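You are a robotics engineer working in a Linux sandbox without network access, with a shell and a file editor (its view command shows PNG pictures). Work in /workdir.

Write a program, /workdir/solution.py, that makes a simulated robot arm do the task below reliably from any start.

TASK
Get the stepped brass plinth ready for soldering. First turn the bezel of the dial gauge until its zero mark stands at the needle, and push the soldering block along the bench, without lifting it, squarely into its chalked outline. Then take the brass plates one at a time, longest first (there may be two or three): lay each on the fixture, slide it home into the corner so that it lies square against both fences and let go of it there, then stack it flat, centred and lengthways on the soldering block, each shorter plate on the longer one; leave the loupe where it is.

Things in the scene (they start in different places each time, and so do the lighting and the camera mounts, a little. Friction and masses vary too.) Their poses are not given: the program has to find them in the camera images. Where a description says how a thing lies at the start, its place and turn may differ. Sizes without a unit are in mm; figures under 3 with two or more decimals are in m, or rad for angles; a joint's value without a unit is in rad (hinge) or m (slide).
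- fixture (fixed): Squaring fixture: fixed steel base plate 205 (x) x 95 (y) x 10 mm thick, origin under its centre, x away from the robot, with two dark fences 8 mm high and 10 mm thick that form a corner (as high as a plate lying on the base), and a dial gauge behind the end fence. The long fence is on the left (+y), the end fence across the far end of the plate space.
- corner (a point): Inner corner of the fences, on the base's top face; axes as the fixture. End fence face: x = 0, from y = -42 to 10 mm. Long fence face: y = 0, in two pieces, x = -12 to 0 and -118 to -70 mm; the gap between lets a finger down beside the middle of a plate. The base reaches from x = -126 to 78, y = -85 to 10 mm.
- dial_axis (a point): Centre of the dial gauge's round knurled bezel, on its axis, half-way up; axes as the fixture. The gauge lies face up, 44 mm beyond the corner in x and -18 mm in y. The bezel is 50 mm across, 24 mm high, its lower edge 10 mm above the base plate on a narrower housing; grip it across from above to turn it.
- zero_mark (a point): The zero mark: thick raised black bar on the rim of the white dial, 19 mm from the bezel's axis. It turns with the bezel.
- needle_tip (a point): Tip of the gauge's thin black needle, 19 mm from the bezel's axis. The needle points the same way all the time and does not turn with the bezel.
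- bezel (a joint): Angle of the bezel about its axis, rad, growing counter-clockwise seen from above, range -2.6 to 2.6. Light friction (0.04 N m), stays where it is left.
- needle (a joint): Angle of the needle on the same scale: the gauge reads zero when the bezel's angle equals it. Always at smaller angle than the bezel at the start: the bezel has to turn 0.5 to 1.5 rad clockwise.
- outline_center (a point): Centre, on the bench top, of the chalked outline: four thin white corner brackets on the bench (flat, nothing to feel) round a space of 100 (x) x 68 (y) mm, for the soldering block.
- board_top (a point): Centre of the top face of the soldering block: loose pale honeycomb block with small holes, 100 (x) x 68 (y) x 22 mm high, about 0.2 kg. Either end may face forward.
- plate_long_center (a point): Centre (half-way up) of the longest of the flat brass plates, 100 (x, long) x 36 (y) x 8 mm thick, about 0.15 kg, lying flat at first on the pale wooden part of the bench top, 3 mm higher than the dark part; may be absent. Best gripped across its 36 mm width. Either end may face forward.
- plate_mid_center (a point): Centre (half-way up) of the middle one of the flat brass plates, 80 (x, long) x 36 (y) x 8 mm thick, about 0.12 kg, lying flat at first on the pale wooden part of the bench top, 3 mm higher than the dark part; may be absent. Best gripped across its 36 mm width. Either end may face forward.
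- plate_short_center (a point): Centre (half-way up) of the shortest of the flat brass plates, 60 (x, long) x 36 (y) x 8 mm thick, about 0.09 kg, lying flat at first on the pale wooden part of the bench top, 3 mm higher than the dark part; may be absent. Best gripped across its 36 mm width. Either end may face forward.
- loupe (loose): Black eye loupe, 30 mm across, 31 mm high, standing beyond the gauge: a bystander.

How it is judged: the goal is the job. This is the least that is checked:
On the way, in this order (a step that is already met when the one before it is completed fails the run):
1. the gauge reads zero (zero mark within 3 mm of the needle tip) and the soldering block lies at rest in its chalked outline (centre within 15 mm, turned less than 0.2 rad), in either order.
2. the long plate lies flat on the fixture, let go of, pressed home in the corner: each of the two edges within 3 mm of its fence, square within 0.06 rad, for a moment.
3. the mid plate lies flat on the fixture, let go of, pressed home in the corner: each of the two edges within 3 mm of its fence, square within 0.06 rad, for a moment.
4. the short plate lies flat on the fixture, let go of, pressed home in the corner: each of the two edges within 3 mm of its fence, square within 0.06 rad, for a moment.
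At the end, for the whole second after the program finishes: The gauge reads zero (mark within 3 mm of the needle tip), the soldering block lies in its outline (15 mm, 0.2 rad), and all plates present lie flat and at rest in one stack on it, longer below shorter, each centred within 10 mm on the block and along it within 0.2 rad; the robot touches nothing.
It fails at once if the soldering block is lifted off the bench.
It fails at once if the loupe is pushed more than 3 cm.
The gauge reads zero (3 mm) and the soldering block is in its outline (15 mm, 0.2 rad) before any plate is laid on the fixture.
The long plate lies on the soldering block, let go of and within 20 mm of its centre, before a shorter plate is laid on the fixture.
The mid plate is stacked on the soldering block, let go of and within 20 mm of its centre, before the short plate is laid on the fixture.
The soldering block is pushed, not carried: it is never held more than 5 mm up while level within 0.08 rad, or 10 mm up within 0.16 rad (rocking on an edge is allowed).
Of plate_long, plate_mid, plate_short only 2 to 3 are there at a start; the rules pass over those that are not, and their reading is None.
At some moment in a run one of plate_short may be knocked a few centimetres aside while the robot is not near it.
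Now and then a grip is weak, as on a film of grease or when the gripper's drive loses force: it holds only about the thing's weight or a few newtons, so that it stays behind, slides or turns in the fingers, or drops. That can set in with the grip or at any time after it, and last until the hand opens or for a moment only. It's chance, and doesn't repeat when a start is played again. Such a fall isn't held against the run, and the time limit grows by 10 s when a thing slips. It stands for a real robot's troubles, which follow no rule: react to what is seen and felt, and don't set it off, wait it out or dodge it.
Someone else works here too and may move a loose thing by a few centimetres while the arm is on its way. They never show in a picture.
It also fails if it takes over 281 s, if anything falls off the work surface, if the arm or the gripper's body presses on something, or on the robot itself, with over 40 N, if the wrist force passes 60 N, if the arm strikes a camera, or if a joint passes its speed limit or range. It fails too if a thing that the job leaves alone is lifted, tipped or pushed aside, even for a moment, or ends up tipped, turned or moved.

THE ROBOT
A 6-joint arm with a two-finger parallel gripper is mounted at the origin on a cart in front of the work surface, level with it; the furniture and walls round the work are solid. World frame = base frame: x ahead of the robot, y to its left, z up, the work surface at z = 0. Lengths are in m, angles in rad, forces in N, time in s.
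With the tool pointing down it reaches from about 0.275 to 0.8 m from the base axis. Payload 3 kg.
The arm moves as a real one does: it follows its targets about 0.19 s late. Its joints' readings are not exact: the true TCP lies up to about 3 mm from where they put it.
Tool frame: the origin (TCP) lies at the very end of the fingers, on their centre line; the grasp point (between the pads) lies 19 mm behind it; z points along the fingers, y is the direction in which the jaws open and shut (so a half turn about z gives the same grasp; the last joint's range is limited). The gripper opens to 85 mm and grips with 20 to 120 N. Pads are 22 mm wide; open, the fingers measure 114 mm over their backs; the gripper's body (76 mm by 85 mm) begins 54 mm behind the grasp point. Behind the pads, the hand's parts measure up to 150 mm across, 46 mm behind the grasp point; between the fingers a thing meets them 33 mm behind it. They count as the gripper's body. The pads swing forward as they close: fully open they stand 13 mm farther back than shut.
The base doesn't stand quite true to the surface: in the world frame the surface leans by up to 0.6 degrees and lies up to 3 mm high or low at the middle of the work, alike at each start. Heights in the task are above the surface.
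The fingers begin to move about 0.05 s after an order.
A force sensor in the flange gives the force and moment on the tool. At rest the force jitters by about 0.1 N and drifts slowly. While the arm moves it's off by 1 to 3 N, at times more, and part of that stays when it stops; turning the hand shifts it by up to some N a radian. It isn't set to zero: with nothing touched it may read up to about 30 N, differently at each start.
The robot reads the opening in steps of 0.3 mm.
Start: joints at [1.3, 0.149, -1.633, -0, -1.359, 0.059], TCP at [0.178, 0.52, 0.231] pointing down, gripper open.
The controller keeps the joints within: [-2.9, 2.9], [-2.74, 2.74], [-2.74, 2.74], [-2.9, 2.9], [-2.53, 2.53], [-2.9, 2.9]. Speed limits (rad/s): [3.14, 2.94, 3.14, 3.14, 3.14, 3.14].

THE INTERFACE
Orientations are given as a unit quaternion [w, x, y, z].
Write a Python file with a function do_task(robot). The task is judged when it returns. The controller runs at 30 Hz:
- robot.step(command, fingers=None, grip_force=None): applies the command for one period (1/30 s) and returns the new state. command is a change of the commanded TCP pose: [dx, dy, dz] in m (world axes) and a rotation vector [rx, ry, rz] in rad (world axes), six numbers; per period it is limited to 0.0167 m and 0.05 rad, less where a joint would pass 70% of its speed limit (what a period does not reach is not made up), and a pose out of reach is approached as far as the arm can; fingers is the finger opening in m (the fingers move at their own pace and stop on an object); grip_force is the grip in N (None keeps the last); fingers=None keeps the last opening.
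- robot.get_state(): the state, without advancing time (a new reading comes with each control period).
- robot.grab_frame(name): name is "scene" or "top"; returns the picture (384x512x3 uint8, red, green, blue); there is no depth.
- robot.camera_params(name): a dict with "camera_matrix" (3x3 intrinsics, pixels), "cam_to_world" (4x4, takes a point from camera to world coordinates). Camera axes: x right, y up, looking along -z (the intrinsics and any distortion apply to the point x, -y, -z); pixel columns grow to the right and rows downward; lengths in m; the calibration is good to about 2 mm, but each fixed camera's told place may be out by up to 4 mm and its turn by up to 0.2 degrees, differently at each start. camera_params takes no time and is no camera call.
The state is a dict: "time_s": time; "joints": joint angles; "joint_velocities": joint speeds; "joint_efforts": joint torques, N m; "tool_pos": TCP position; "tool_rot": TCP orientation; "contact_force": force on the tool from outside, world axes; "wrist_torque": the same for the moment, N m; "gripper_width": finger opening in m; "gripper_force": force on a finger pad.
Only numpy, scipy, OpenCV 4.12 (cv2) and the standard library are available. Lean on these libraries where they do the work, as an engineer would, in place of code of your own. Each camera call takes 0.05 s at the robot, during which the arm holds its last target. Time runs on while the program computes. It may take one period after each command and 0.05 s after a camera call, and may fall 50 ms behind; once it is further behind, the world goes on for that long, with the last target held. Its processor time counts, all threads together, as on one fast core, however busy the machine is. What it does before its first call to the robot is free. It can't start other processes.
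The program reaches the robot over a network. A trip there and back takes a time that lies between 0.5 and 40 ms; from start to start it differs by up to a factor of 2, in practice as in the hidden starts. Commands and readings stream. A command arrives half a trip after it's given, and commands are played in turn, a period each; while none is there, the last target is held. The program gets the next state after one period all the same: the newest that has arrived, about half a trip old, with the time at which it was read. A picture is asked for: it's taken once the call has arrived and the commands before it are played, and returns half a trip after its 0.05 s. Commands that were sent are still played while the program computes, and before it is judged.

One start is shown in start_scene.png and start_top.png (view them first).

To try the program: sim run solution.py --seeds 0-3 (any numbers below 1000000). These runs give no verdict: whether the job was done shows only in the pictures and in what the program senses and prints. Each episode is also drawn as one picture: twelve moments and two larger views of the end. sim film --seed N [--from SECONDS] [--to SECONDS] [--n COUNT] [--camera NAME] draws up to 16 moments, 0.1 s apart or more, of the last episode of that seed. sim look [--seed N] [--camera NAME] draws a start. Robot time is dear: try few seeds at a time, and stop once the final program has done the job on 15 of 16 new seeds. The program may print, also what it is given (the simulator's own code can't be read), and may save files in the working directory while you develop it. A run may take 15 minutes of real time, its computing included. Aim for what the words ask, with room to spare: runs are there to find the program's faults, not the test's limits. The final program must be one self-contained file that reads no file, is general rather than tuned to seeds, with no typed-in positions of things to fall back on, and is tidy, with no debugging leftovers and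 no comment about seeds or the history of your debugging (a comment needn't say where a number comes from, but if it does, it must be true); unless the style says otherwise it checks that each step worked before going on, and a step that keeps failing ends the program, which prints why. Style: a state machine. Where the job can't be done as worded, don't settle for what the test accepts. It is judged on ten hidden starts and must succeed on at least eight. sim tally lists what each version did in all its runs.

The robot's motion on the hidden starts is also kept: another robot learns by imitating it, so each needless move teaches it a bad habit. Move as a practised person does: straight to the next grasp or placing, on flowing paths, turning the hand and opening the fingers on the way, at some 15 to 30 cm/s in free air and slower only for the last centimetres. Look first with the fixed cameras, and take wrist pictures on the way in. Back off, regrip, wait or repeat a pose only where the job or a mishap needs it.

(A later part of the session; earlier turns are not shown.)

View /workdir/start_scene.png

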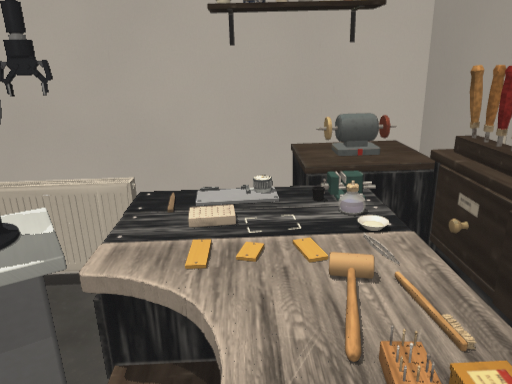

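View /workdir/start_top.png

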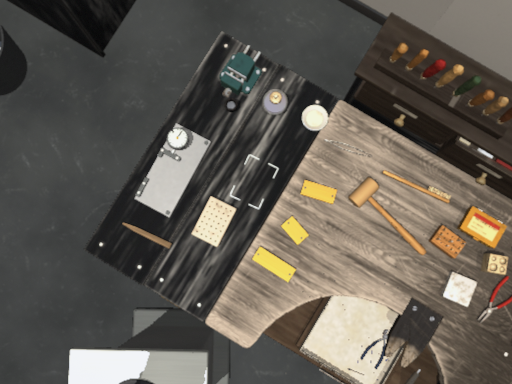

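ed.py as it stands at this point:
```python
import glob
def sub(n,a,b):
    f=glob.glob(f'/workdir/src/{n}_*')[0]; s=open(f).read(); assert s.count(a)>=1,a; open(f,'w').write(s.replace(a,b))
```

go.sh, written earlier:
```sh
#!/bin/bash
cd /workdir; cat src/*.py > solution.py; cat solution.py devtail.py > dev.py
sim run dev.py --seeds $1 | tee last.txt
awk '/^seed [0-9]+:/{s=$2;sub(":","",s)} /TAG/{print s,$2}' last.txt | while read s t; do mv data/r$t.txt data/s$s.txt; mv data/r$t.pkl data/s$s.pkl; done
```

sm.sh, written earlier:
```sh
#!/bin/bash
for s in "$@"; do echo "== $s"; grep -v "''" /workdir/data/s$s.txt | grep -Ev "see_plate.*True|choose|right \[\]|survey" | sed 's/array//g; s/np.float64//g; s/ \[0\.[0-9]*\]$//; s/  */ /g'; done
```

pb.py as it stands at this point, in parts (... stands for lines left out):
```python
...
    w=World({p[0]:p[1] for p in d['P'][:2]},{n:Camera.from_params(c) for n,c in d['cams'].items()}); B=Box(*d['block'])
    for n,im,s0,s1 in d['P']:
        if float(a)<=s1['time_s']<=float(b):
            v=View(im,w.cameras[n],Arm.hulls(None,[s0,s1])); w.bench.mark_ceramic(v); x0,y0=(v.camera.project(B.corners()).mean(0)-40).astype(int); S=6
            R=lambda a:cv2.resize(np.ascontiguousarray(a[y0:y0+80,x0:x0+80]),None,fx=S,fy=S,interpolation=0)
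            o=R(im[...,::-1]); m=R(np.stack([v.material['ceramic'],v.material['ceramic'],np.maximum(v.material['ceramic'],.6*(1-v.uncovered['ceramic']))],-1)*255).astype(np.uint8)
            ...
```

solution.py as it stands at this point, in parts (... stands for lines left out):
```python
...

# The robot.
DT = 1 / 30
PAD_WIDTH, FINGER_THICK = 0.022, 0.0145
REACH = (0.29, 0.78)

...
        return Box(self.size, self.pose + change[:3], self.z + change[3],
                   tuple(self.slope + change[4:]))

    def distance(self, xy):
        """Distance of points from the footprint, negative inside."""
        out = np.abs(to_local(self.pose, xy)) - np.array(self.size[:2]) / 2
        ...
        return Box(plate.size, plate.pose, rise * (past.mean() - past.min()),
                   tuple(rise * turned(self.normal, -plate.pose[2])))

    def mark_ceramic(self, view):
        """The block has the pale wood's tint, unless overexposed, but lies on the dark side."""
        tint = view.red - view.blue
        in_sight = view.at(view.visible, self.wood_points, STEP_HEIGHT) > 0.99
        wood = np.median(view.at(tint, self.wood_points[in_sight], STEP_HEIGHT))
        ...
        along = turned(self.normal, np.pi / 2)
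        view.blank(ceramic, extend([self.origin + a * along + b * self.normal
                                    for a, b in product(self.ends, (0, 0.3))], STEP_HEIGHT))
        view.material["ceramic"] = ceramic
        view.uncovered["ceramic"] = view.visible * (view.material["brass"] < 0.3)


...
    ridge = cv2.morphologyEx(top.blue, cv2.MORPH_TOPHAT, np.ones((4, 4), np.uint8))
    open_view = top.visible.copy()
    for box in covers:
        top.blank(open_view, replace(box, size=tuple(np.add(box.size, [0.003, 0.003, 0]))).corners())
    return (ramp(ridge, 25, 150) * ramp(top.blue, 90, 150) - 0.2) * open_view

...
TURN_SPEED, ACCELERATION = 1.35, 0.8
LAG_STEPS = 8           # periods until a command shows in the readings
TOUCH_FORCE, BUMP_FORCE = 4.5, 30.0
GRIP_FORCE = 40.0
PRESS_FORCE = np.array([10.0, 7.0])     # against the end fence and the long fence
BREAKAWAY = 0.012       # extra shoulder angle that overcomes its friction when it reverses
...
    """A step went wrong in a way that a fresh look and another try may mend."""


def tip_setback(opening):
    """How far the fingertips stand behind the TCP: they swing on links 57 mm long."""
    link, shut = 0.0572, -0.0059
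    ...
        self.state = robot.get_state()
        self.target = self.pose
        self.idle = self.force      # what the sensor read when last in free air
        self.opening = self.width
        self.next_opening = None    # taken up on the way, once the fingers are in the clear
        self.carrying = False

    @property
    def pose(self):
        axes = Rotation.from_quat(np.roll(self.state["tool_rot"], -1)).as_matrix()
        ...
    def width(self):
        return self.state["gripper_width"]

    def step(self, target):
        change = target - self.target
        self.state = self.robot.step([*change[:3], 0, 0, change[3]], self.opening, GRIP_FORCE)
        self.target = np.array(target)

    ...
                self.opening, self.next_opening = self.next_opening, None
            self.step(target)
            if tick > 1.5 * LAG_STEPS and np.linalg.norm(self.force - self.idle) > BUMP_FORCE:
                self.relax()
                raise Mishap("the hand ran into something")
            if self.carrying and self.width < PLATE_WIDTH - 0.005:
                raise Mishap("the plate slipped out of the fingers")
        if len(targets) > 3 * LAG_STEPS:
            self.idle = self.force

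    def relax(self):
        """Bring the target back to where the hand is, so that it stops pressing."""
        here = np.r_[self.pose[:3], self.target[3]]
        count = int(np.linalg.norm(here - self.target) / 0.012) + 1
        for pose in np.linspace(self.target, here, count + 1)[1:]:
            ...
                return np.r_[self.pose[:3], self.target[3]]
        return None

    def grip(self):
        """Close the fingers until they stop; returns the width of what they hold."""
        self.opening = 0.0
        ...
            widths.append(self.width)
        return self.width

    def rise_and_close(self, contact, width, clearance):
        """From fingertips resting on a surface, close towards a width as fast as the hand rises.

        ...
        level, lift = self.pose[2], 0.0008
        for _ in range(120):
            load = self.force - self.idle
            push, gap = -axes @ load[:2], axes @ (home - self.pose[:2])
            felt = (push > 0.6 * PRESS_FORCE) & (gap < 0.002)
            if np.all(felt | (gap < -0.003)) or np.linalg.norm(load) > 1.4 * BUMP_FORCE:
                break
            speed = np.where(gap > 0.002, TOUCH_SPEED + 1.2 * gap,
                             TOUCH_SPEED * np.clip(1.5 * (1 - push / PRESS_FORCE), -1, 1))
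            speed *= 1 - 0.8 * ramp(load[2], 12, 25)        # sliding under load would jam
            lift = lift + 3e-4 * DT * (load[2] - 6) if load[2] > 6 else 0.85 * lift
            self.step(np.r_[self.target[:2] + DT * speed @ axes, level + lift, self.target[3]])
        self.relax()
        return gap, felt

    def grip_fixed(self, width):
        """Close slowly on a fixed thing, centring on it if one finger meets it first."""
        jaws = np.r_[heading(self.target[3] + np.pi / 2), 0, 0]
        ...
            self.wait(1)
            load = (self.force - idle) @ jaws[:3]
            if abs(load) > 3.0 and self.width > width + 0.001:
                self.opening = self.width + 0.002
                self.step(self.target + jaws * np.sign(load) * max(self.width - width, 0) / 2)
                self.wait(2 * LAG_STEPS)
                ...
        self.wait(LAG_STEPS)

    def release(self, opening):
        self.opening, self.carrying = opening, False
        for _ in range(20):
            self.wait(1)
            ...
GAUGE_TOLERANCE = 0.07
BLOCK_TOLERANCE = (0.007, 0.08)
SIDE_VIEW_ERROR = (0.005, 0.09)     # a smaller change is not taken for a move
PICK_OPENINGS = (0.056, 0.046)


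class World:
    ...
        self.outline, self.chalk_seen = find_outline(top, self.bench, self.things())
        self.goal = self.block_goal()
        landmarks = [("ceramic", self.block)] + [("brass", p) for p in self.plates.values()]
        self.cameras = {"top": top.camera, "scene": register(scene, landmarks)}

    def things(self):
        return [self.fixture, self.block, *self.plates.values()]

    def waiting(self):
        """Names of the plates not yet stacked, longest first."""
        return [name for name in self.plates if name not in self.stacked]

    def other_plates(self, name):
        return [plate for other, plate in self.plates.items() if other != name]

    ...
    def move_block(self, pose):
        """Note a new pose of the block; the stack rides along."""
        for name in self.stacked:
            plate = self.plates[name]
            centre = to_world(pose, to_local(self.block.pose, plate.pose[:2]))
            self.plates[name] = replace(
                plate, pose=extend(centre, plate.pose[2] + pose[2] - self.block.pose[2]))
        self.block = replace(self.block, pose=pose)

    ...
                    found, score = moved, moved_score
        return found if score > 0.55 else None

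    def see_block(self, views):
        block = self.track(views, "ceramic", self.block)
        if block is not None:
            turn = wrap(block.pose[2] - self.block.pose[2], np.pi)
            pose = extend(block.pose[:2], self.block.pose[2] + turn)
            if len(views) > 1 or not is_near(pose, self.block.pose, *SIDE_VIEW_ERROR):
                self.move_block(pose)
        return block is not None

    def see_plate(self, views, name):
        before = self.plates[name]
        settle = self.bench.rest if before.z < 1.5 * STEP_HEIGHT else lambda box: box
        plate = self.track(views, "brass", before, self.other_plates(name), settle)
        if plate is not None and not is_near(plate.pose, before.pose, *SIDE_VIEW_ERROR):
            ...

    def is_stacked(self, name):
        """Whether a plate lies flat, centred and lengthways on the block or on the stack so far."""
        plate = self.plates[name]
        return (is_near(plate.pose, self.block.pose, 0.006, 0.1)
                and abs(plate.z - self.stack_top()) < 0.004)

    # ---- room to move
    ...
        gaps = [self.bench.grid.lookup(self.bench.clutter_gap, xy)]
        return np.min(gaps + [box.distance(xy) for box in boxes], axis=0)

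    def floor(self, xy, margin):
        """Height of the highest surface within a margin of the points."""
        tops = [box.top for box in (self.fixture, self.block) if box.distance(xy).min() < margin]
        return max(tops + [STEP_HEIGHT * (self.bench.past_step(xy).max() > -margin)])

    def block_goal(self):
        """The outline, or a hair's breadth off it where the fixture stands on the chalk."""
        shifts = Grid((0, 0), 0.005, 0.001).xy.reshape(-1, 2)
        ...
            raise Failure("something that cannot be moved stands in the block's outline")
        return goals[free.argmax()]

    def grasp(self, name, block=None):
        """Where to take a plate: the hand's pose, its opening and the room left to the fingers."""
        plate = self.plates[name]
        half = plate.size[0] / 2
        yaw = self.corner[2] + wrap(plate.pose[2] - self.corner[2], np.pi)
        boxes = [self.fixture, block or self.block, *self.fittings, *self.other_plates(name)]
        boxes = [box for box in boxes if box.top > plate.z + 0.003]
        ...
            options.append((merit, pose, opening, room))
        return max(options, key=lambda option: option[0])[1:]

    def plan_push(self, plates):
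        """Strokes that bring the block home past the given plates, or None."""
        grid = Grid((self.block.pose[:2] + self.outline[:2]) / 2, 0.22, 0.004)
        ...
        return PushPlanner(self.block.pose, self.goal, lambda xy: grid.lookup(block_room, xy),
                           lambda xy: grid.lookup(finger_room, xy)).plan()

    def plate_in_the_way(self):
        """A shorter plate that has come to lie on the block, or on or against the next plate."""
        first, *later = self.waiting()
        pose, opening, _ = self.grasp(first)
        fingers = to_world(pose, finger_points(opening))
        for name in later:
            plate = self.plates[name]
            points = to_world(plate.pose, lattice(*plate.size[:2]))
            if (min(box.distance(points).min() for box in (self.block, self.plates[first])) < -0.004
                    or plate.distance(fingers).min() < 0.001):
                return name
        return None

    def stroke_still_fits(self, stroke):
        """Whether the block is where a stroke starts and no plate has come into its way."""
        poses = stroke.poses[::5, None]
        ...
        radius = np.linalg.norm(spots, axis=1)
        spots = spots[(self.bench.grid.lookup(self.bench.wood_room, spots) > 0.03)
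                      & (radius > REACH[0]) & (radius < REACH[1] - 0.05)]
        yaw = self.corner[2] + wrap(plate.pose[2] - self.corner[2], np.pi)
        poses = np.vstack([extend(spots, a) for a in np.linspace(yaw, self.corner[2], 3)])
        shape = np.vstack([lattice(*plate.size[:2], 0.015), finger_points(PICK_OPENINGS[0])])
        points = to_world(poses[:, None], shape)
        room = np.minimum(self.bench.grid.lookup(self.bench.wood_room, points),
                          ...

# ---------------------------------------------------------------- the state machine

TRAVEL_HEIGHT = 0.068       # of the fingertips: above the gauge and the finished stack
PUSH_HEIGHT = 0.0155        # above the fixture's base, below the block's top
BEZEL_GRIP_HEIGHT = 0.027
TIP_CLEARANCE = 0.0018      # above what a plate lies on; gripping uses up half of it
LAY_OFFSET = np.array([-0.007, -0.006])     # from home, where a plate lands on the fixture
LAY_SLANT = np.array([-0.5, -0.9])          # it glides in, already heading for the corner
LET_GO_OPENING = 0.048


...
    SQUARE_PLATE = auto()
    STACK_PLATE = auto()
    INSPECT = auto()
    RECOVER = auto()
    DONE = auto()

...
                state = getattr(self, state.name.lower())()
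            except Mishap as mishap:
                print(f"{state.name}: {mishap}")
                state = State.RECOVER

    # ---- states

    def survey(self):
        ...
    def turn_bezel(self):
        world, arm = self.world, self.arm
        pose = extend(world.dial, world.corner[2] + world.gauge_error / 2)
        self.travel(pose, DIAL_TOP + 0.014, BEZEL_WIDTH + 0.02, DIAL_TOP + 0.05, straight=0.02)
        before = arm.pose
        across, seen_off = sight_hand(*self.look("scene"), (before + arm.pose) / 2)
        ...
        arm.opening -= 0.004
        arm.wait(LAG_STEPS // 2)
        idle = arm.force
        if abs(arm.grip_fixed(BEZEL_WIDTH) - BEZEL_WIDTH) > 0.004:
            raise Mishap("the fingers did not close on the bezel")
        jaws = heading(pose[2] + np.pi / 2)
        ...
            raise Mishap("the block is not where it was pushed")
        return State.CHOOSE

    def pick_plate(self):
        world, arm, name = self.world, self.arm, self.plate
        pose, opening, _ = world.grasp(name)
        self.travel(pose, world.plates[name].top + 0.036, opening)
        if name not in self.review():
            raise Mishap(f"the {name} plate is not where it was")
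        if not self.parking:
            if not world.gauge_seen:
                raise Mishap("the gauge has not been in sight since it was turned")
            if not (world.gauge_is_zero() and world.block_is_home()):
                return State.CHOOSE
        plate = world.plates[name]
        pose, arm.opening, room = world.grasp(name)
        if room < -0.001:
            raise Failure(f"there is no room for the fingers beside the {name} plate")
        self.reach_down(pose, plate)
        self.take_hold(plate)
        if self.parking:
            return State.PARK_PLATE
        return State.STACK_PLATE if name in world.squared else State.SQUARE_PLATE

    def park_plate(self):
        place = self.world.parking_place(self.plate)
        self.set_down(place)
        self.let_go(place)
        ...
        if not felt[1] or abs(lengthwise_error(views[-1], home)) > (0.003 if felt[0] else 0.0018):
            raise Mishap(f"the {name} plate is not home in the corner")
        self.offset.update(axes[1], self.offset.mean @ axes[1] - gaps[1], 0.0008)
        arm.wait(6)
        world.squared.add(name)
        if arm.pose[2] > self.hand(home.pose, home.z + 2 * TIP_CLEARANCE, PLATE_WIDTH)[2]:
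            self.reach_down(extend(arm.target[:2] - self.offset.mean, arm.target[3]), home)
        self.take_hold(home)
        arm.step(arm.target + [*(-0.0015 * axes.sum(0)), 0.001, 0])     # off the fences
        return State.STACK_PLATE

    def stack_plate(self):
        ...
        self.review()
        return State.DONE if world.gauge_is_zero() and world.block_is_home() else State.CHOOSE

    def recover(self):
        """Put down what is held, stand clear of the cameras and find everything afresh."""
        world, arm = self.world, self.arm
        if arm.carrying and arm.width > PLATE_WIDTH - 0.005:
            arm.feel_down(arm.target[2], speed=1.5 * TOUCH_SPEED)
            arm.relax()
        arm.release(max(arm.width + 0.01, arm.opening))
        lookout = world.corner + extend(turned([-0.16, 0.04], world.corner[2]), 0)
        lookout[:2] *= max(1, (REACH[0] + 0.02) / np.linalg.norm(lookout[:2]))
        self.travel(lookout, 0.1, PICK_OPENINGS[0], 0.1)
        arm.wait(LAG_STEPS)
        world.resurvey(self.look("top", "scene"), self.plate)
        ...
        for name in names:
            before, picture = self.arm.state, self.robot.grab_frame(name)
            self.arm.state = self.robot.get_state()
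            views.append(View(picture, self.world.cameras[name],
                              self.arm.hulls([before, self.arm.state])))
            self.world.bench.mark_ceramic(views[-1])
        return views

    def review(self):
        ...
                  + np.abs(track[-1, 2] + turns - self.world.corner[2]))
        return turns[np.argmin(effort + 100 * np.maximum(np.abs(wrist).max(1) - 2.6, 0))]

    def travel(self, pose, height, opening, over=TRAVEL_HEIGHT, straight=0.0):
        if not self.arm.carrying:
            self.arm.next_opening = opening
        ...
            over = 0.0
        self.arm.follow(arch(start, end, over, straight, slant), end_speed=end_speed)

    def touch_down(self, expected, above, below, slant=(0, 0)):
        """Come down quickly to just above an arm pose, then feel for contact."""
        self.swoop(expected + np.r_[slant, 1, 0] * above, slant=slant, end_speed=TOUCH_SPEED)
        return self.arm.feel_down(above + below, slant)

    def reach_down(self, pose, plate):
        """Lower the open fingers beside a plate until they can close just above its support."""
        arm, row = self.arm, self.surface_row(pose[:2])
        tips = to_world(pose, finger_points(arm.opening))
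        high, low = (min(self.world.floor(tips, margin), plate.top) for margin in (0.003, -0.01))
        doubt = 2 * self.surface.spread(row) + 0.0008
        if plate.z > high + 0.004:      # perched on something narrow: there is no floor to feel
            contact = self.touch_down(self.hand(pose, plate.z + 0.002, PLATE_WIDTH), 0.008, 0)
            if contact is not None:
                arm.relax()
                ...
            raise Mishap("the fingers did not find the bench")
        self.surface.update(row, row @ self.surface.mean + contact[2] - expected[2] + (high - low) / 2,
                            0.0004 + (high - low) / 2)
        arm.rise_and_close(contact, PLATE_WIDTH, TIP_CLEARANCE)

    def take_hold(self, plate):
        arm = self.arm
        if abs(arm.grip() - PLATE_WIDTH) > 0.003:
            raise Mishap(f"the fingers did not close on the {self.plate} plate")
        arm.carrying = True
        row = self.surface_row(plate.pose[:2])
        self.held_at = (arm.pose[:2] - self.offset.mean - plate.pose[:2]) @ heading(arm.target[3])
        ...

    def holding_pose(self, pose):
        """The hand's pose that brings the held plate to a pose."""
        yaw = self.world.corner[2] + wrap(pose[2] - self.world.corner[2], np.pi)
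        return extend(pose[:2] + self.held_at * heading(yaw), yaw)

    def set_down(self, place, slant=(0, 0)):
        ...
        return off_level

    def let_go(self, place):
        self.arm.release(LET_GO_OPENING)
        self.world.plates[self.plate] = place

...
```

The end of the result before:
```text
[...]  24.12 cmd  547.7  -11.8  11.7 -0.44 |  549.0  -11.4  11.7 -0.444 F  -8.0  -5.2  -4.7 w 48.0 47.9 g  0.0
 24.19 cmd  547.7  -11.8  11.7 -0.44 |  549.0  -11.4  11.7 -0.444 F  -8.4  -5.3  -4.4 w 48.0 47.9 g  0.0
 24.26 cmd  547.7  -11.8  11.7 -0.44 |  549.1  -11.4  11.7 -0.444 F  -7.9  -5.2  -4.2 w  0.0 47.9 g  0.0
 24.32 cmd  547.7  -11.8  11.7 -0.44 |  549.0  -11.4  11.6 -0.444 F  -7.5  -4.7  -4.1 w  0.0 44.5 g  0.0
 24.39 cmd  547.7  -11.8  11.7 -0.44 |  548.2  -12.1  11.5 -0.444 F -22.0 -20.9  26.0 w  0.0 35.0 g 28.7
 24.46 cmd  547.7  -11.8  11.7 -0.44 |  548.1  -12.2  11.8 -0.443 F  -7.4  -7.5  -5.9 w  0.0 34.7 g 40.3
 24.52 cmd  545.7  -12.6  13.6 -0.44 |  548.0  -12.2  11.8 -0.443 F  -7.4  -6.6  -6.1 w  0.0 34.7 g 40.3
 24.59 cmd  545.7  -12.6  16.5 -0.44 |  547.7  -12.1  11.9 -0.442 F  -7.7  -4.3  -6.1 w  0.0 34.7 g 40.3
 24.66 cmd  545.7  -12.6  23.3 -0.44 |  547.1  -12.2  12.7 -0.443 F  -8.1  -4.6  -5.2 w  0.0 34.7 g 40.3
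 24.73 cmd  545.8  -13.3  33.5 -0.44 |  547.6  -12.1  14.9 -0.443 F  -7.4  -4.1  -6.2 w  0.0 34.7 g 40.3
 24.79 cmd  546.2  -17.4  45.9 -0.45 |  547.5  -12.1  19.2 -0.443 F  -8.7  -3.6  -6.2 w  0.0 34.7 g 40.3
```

```bash
cd /workdir; python3 - <<'E'
from ed import sub
def cut(n,a,b,new):
    import glob; f=glob.glob(f'src/{n}_*')[0]; s=open(f).read(); i=s.index(a); j=s.index(b,i); open(f,'w').write(s[:i]+new+s[j:])
# ---- arm
sub(4,'GRIP_FORCE = 40.0','FIRM_GRIP, LIGHT_GRIP = 40.0, 20.0')
sub(4,'self.opening, GRIP_FORCE)','self.opening, self.squeeze)')
sub(4,'        self.opening = self.width\n        self.next','        self.opening, self.squeeze = self.width, LIGHT_GRIP\n        self.next')
cut(4,'    def grip(self)','    def rise_and_close','''    def grip(self, squeeze):
        """Close the fingers gently until they stop; returns the width of what they hold."""
        self.squeeze, widths = squeeze, [self.width]
        while len(widths) < 6 or (widths[-3] - widths[-1] > 0.0004 and len(widths) < 40):
            self.opening = max(self.opening - 0.0025, 0)
            self.wait(1)
            widths.append(self.width)
        self.opening = 0.0
        return self.width

''')
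cut(4,'    def grip_fixed','    def twist','''    def grip_fixed(self, width, idle):
        """Close slowly on a fixed thing, centring on it if one finger meets it first."""
        jaws = np.r_[heading(self.target[3] + np.pi / 2), 0, 0]
        centred = False
        while self.opening > width - 0.001:
            self.opening -= 0.001
            self.wait(1)
            load = (self.force - idle) @ jaws[:3]
            if abs(load) > 3.0 and self.width > width + 0.001 and not centred:
                centred, way = True, jaws * np.sign(load)
                goal = self.target + way * ((self.pose - self.target) @ way + (self.width - width) / 2)
                self.opening = self.width + 0.002
                for boost in 0.5 * BREAKAWAY * np.linalg.norm(goal[:2]) * 0.7 ** np.arange(LAG_STEPS):
                    self.step(goal + way * boost)
        return self.grip(LIGHT_GRIP)

''')
sub(4,'''            push, gap = -axes @ load[:2], axes @ (home - self.pose[:2])
            felt = (push > 0.6 * PRESS_FORCE) & (gap < 0.002)
            if np.all(felt | (gap < -0.003))''','''            push = -axes @ load[:2] - 0.35 * max(load[2], 0)        # less the friction underneath
            gap = axes @ (home - self.pose[:2])
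            felt = (push > 0.6 * PRESS_FORCE) & (gap < 0.004)
            if np.all(felt | (gap < -0.004))''')
sub(4,'gap > 0.002, TOUCH','gap > 0.004, TOUCH')
sub(4,'''        self.relax()
        return gap, felt''','''        self.relax(-0.001 * axes.sum(0))
        return gap, felt''')
sub(4,'def relax(self):','def relax(self, aside=0.0):')
sub(4,'here = np.r_[self.pose[:3], self.target[3]]','here = np.r_[self.pose[:2] + aside, self.pose[2], self.target[3]]')
sub(4,'''def tip_setback''','''class Slip(Mishap):
    """The fingers have lost what they held."""


def tip_setback''')
sub(4,'''if self.carrying and self.width < PLATE_WIDTH - 0.005:
                raise Mishap(''','''if self.held_width and not self.carrying:
                raise Slip(''')
sub(4,'''        self.carrying = False

''','''        self.held_width = None

''')
sub(4,'self.opening, self.carrying = opening, False','self.opening, self.held_width = opening, None')
sub(4,'''    def step(self''','''    @property
    def carrying(self):
        return self.held_width is not None and self.width > self.held_width - 0.005

    def step(self''')
# ---- vision
sub(2,'''    def mark_ceramic(self, view):
        """The block has the pale wood's tint, unless overexposed, but lies on the dark side."""
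''','''    def mark_ceramic(self, view, backdrop=None):
        """The block has the pale wood's tint, unless overexposed, but lies on the dark side.

        Chalk and glare can have that tint too; an earlier picture without the block rules them out.
        """
''')
sub(2,'''        view.material["ceramic"] = ceramic
''','''        if backdrop is not None:
            ceramic *= ramp(np.abs(view.blue - backdrop), 8, 20)
        view.material["ceramic"] = ceramic
''')
sub(5,'''"scene": register(scene, landmarks)}
''','''"scene": register(scene, landmarks)}
        self.backdrops = {"top": top.blue, "scene": scene.blue}
        for view, thing in product((top, scene), self.things()):
            view.blank(view.blue, thing.grown(0.002).corners())

    def view(self, name, picture, arm_hulls):
        view = View(picture, self.cameras[name], arm_hulls)
        self.bench.mark_ceramic(view, self.backdrops[name])
        return view
''')
sub(1,'''    def distance(self, xy)''','''    def grown(self, margin):
        return replace(self, size=tuple(np.add(self.size, 2 * margin)), z=self.z - margin)

    def footprint(self):
        return to_world(self.pose, lattice(*self.size[:2]))

    def distance(self, xy)''')
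sub(2,'replace(box, size=tuple(np.add(box.size, [0.003, 0.003, 0])))','box.grown(0.0015)')
cut(6,'            views.append(View(','        return views','''            views.append(self.world.view(name, picture, self.arm.hulls([before, self.arm.state])))
''')
cut(5,'    def see_block','    def see_plate','''    def see_block(self, views):
        block = self.track(views, "ceramic", self.block)
        if block is None:
            return False
        gain = agreement(views, "ceramic", block) - agreement(views, "ceramic", self.block)
        moved = gain > 0.25 and not is_near(block.pose, self.block.pose, *SIDE_VIEW_ERROR)
        if moved or len(views) > 1:
            turn = wrap(block.pose[2] - self.block.pose[2], np.pi)
            self.move_block(extend(block.pose[:2], self.block.pose[2] + turn))
        return True

''')
# ---- grasps
sub(5,'PICK_OPENINGS = (0.056, 0.046)\n','''JAW_SLACKS = (0.020, 0.012, 0.007)  # how much wider than a plate the jaws open, as room allows
CLUTTER_HEIGHT = 0.045              # assumed for the tools that lie about


@dataclass
class Grasp:
    pose: np.ndarray
    width: float
    opening: float
    room: float     # between the open fingers and the nearest other thing
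''')
sub(5,'finger_points(PICK_OPENINGS[0])','finger_points(PLATE_WIDTH + JAW_SLACKS[0])')
cut(5,'    def floor(','    def block_goal','''    def floor(self, xy, margin, but=None):
        """Height of the highest known surface within a margin of the points."""
        boxes = [self.fixture, self.block, *self.fittings, *self.other_plates(but)]
        tops = [box.top for box in boxes if box.distance(xy).min() < margin]
        return max(tops + [STEP_HEIGHT * (self.bench.past_step(xy).max() > -margin)])

    def skyline(self, start, end, carried):
        """Height of the tallest thing that the hand passes on a straight way."""
        way = np.linspace(start, end, 30)
        return max(self.floor(way, 0.065, carried), CLUTTER_HEIGHT * (self.room(way, []).min() < 0.065))

''')
cut(5,'    def grasp(','    def plan_push','''    def grasp(self, name, anyhow=False, block=None):
        """The best way to take a plate for squaring it, or else anyhow, just to move it."""
        plate = self.plates[name]
        length = plate.size[0]
        boxes = [self.fixture, block or self.block, *self.fittings, *self.other_plates(name)]
        boxes = [box for box in boxes if box.top > plate.z + 0.003]
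        # Near the middle, and so that a finger meets the gap in the long fence.
        places = length / 2 + FENCE_GAP_X + np.linspace(-0.005, 0.013, 10)
        liked = np.clip(0, places[1], places[-3])
        if anyhow:
            places, liked = np.linspace(-0.025, 0.025, 11), 0.0
        ways = [(place, 0.0, PLATE_WIDTH) for place in places]
        if anyhow and length + JAW_SLACKS[0] < MAX_OPENING:
            ways.append((0.0, np.pi / 2, length))
        grasps, merits = [], []
        for (place, turn, width), slack in product(ways, JAW_SLACKS):
            yaw = self.hand_yaw(plate.pose[2] + turn)
            pose = extend(plate.pose[:2] + place * heading(yaw), yaw)
            room = self.room(to_world(pose, finger_points(width + slack)), boxes).min()
            grasps.append(Grasp(pose, width, width + slack, room))
            merits.append(8 * min(room, 0.004) + 0.5 * slack - abs(place - liked) - 0.01 * turn)
        return grasps[np.argmax(merits)]

    def hand_yaw(self, yaw):
        """Of the two yaws that give the same grasp, the one nearer the fixture's."""
        return self.corner[2] + wrap(yaw - self.corner[2], np.pi)

''')
sub(1,'PAD_WIDTH, FINGER_THICK = 0.022, 0.0145','MAX_OPENING, PAD_WIDTH, FINGER_THICK = 0.085, 0.022, 0.0145')
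sub(5,'yaw = self.corner[2] + wrap(plate.pose[2] - self.corner[2], np.pi)','yaw = self.hand_yaw(plate.pose[2])')
sub(5,'np.vstack([lattice(*plate.size[:2], 0.015),','np.vstack([lattice(max(plate.size[0], 0.1), PLATE_WIDTH, 0.015),\n                          ')
cut(5,'    def plate_in_the_way','    def stroke_still_fits','''    def plate_in_the_way(self):
        """A plate to put aside before the next is taken: one astray on the block, or a crowded one."""
        first, *later = self.waiting()
        gaps = {name: self.plates[first].distance(self.plates[name].footprint()).min() for name in later}
        for name in later:
            if min(gaps[name], self.block.distance(self.plates[name].footprint()).min()) < -0.004:
                if self.plates[name].z > self.plates[first].z or gaps[name] > 0:
                    return name
        if self.grasp(first, first in self.squared).room > 0.001:
            return None
        crowd = [first] + [name for name in later if gaps[name] < 0.03]
        return max(crowd, key=lambda name: self.grasp(name, anyhow=True).room)

''')
sub(5,'''            plate = self.plates[name]
            gap = goal.distance(to_world(plate.pose, lattice(*plate.size[:2]))).min()
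            if gap < 0.006 or gap < 0.03 and self.grasp(name, goal)[2] < 0.003 < self.grasp(name)[2]:
''','''            gap = goal.distance(self.plates[name].footprint()).min()
            if gap < 0.006 or (gap < 0.03 and
                               self.grasp(name, block=goal).room < 0.003 < self.grasp(name).room):
''')
# ---- job
sub(6,'TRAVEL_HEIGHT = 0.068       # of the fingertips: above the gauge and the finished stack','HEADROOM = 0.022            # of the fingertips above whatever they pass')
sub(6,'LET_GO_OPENING = 0.048','LET_GO_SLACK = 0.012')
sub(6,'self.arm.release(LET_GO_OPENING)','self.arm.release(self.arm.held_width + LET_GO_SLACK)')
sub(6,'arm.grip_fixed(BEZEL_WIDTH)','arm.grip_fixed(BEZEL_WIDTH, idle)')
sub(6,'DIAL_TOP + 0.05, straight=0.02','headroom=0.05, straight=0.02')
cut(6,'    def pick_plate','    def park_plate','''    def pick_plate(self):
        world, arm, name = self.world, self.arm, self.plate
        anyhow = self.parking or name in world.squared
        plate, grasp = world.plates[name], world.grasp(name, anyhow)
        self.travel(grasp.pose, plate.top + 0.036, grasp.opening, headroom=0.03)
        if name not in self.review():
            raise Mishap(f"the {name} plate is not where it was")
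        if not self.parking:
            if not world.gauge_seen:
                raise Mishap("the gauge has not been in sight since it was turned")
            if not (world.gauge_is_zero() and world.block_is_home()) or world.plate_in_the_way():
                return State.CHOOSE
        plate, grasp = world.plates[name], world.grasp(name, anyhow)
        if grasp.room < -0.001:
            raise Mishap(f"there is no room for the fingers beside the {name} plate")
        arm.opening = grasp.opening
        self.reach_down(grasp.pose, plate, grasp.width)
        self.take_hold(plate, grasp.width)
        if self.parking:
            return State.PARK_PLATE
        return State.STACK_PLATE if name in world.squared else State.SQUARE_PLATE

''')
sub(6,'''        arm.step(arm.target + [*(-0.0015 * axes.sum(0)), 0.001, 0])     # off the fences
''','')
sub(6,'arm.wait(6)','arm.wait(4)')
sub(6,'if arm.carrying and arm.width > PLATE_WIDTH - 0.005:','if arm.carrying:')
sub(6,'self.travel(lookout, 0.1, PICK_OPENINGS[0], 0.1)','self.travel(lookout, 0.09, PLATE_WIDTH + JAW_SLACKS[0], headroom=0.045)')
sub(6,'''                state = State.RECOVER

''','''                state = State.REGRASP if isinstance(mishap, Slip) else State.RECOVER

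''')
sub(6,'    RECOVER = auto()','    REGRASP = auto()\n    RECOVER = auto()')
sub(6,'''    def recover(self)''','''    def regrasp(self):
        """A plate that stayed behind is simply taken again; one that fell has to be looked for."""
        arm, plate = self.arm, self.world.plates[self.plate]
        carried = np.linalg.norm((arm.pose - self.hand(plate.pose, plate.z, arm.width))[:3])
        arm.opening, arm.held_width = arm.held_width + JAW_SLACKS[0], None
        return State.CHOOSE if carried < 0.03 else State.RECOVER

    def recover(self)''')
cut(6,'    def travel(','    def touch_down','''    def travel(self, pose, height, opening, headroom=HEADROOM, straight=0.0):
        if self.arm.held_width is None:
            self.arm.next_opening = opening
        self.swoop(self.hand(pose, height, opening), headroom, straight)

    def swoop(self, end, headroom=HEADROOM, straight=0.014, slant=(0, 0), end_speed=0.0):
        """Go to an arm pose: over whatever lies between if it is some way off, else directly."""
        start, over = self.arm.target, 0.0
        if np.linalg.norm((end - start)[[0, 1, 3]] * [1, 1, 0.05]) > 0.012:
            carried = self.plate if self.arm.carrying else None
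            over = self.world.skyline(start[:2], end[:2], carried) + headroom
        over = max(over, end[2])
        self.arm.follow(arch(start, end, over, straight, slant), end_speed=end_speed)

''')
sub(6,'def reach_down(self, pose, plate):','def reach_down(self, pose, plate, width=PLATE_WIDTH):')
sub(6,'for margin in (0.003, -0.01))','for margin in (0.004, -0.01))')
sub(6,'plate.z + 0.002, PLATE_WIDTH)','plate.z + 0.003, width)')
sub(6,'rise_and_close(contact, PLATE_WIDTH,','rise_and_close(contact, width,')
sub(6,'def take_hold(self, plate):','def take_hold(self, plate, width=PLATE_WIDTH):')
sub(6,'arm.grip() - PLATE_WIDTH','arm.grip(FIRM_GRIP) - width')
sub(6,'arm.carrying = True','arm.held_width = width')
sub(6,'''        yaw = self.world.corner[2] + wrap(pose[2] - self.world.corner[2], np.pi)
''','''        by_its_ends = self.arm.held_width != PLATE_WIDTH
        yaw = self.world.hand_yaw(pose[2] + by_its_ends * np.pi / 2)
''')
s=open('pb.py').read().replace("v=View(im,w.cameras[n],Arm.hulls(None,[s0,s1])); w.bench.mark_ceramic(v)","v=w.view(n,im,Arm.hulls(None,[s0,s1]))"); open('pb.py','w').write(s)
E
python3 pb.py 10,29,30 8,27.5,27.7 8,33.2,33.3 9,35,35.2; ./go.sh 0-2; ./sm.sh 0 1 2 | grep -v "looks_right 0"
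```

```text
10,29,30 top 0.9130434782608695 69
10,29,30 scene 0.9148936170212766 47
8,27.5,27.7 scene 0.6923076923076923 26
8,33.2,33.3 scene 0.7037037037037037 27
9,35,35.2 top 1.0 68
9,35,35.2 scene 1.0 44
seed 0: ran (12.12 s, 0.7 s of it while the program computed)
  peaks (forces smoothed over 0.04 s; joint_speed as a share of its limit): {'wrist_N': 20.06, 'joint_speed': 0.35}
  printed:
    Traceback (most recent call last):
      File "/workdir/dev.py", line 1689, in do_task
        try: J.run(); print('DONE')
             ~~~~~^^
      File "/workdir/dev.py", line 1374, in run
        state = getattr(self, state.name.lower())()
      File "/workdir/dev.py", line 1673, in w
        t=_tm.process_time(); r=g(*a,**k); log(' ',n,f(r,*a),f'[{_tm.process_time()-t:.3f}]'); return r
                                ~^^^^^^^^
      File "/workdir/dev.py", line 1464, in pick_plate
        self.take_hold(plate, grasp.width)
        ~~~~~~~~~~~~~~^^^^^^^^^^^^^^^^^^^^
      File "/workdir/dev.py", line 1673, in w
        t=_tm.process_time(); r=g(*a,**k); log(' ',n,f(r,*a),f'[{_tm.process_time()-t:.3f}]'); return r
                                                     ~^^^^^^
    TypeError: do_task.<locals>.<lambda>() takes 3 positional arguments but 4 were given
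    
    TAG 94481
seed 1: ran (16.91 s, 0.69 s of it while the program computed)
  peaks (forces smoothed over 0.04 s; joint_speed as a share of its limit): {'wrist_N': 17.19, 'joint_speed': 0.49}
  printed:
    Traceback (most recent call last):
      File "/workdir/dev.py", line 1689, in do_task
        try: J.run(); print('DONE')
             ~~~~~^^
      File "/workdir/dev.py", line 1374, in run
        state = getattr(self, state.name.lower())()
      File "/workdir/dev.py", line 1673, in w
        t=_tm.process_time(); r=g(*a,**k); log(' ',n,f(r,*a),f'[{_tm.process_time()-t:.3f}]'); return r
                                ~^^^^^^^^
      File "/workdir/dev.py", line 1464, in pick_plate
        self.take_hold(plate, grasp.width)
        ~~~~~~~~~~~~~~^^^^^^^^^^^^^^^^^^^^
      File "/workdir/dev.py", line 1673, in w
        t=_tm.process_time(); r=g(*a,**k); log(' ',n,f(r,*a),f'[{_tm.process_time()-t:.3f}]'); return r
                                                     ~^^^^^^
    TypeError: do_task.<locals>.<lambda>() takes 3 positional arguments but 4 were given
    
    TAG 36376
seed 2: ran (16.06 s, 0.8 s of it while the program computed)
  peaks (forces smoothed over 0.04 s; joint_speed as a share of its limit): {'wrist_N': 24.45, 'joint_speed': 0.36}; upsets: ['solder_board was moved 19 mm at 3.9 s']
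  printed:
    Traceback (most recent call last):
      File "/workdir/dev.py", line 1689, in do_task
        try: J.run(); print('DONE')
             ~~~~~^^
      File "/workdir/dev.py", line 1374, in run
        state = getattr(self, state.name.lower())()
      File "/workdir/dev.py", line 1673, in w
        t=_tm.process_time(); r=g(*a,**k); log(' ',n,f(r,*a),f'[{_tm.process_time()-t:.3f}]'); return r
                                ~^^^^^^^^
      File "/workdir/dev.py", line 1464, in pick_plate
        self.take_hold(plate, grasp.width)
        ~~~~~~~~~~~~~~^^^^^^^^^^^^^^^^^^^^
      File "/workdir/dev.py", line 1673, in w
        t=_tm.process_time(); r=g(*a,**k); log(' ',n,f(r,*a),f'[{_tm.process_time()-t:.3f}]'); return r
                                                     ~^^^^^^
    TypeError: do_task.<locals>.<lambda>() takes 3 positional arguments but 4 were given
    
    TAG 41217
seed 0 drawn, picture: /workdir/pics/film_32_0.png
seed 1 drawn, picture: /workdir/pics/film_32_1.png
seed 2 drawn, picture: /workdir/pics/film_32_2.png
3 run
== 0
0.00 read_gauge 0.988
4.22 sight_hand -3.5
7.33 plan_block ('mid', None)
8.72 see_block (True, ([-147.5, 20. ]), -366.8)
== 1
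0.00 read_gauge 1.066
4.11 sight_hand 5.2
7.31 plan_block (None, [(0, 145)])
8.93 see_block (True, ([-142.8, -3.2]), 285.8)
8.93 read_gauge -0.03
12.01 see_block (True, ([-1.5, 0.9]), -0.4)
13.65 see_block (True, ([-1.5, 0.9]), -0.4)
== 2
0.00 read_gauge 1.042
4.32 sight_hand -2.0
7.88 plan_block (None, [(3, 31)])
9.13 see_block (True, ([ 5.6, 24.1]), 35.5)
9.13 plan_block (None, [(3, 26)])
10.09 see_block (True, ([ 5.2, 24. ]), 39.2)
11.45 see_block (True, ([1.4, 1.4]), 5.6)
12.77 see_block (True, ([1.6, 3.5]), 18.8)
12.77 read_gauge -0.005
```

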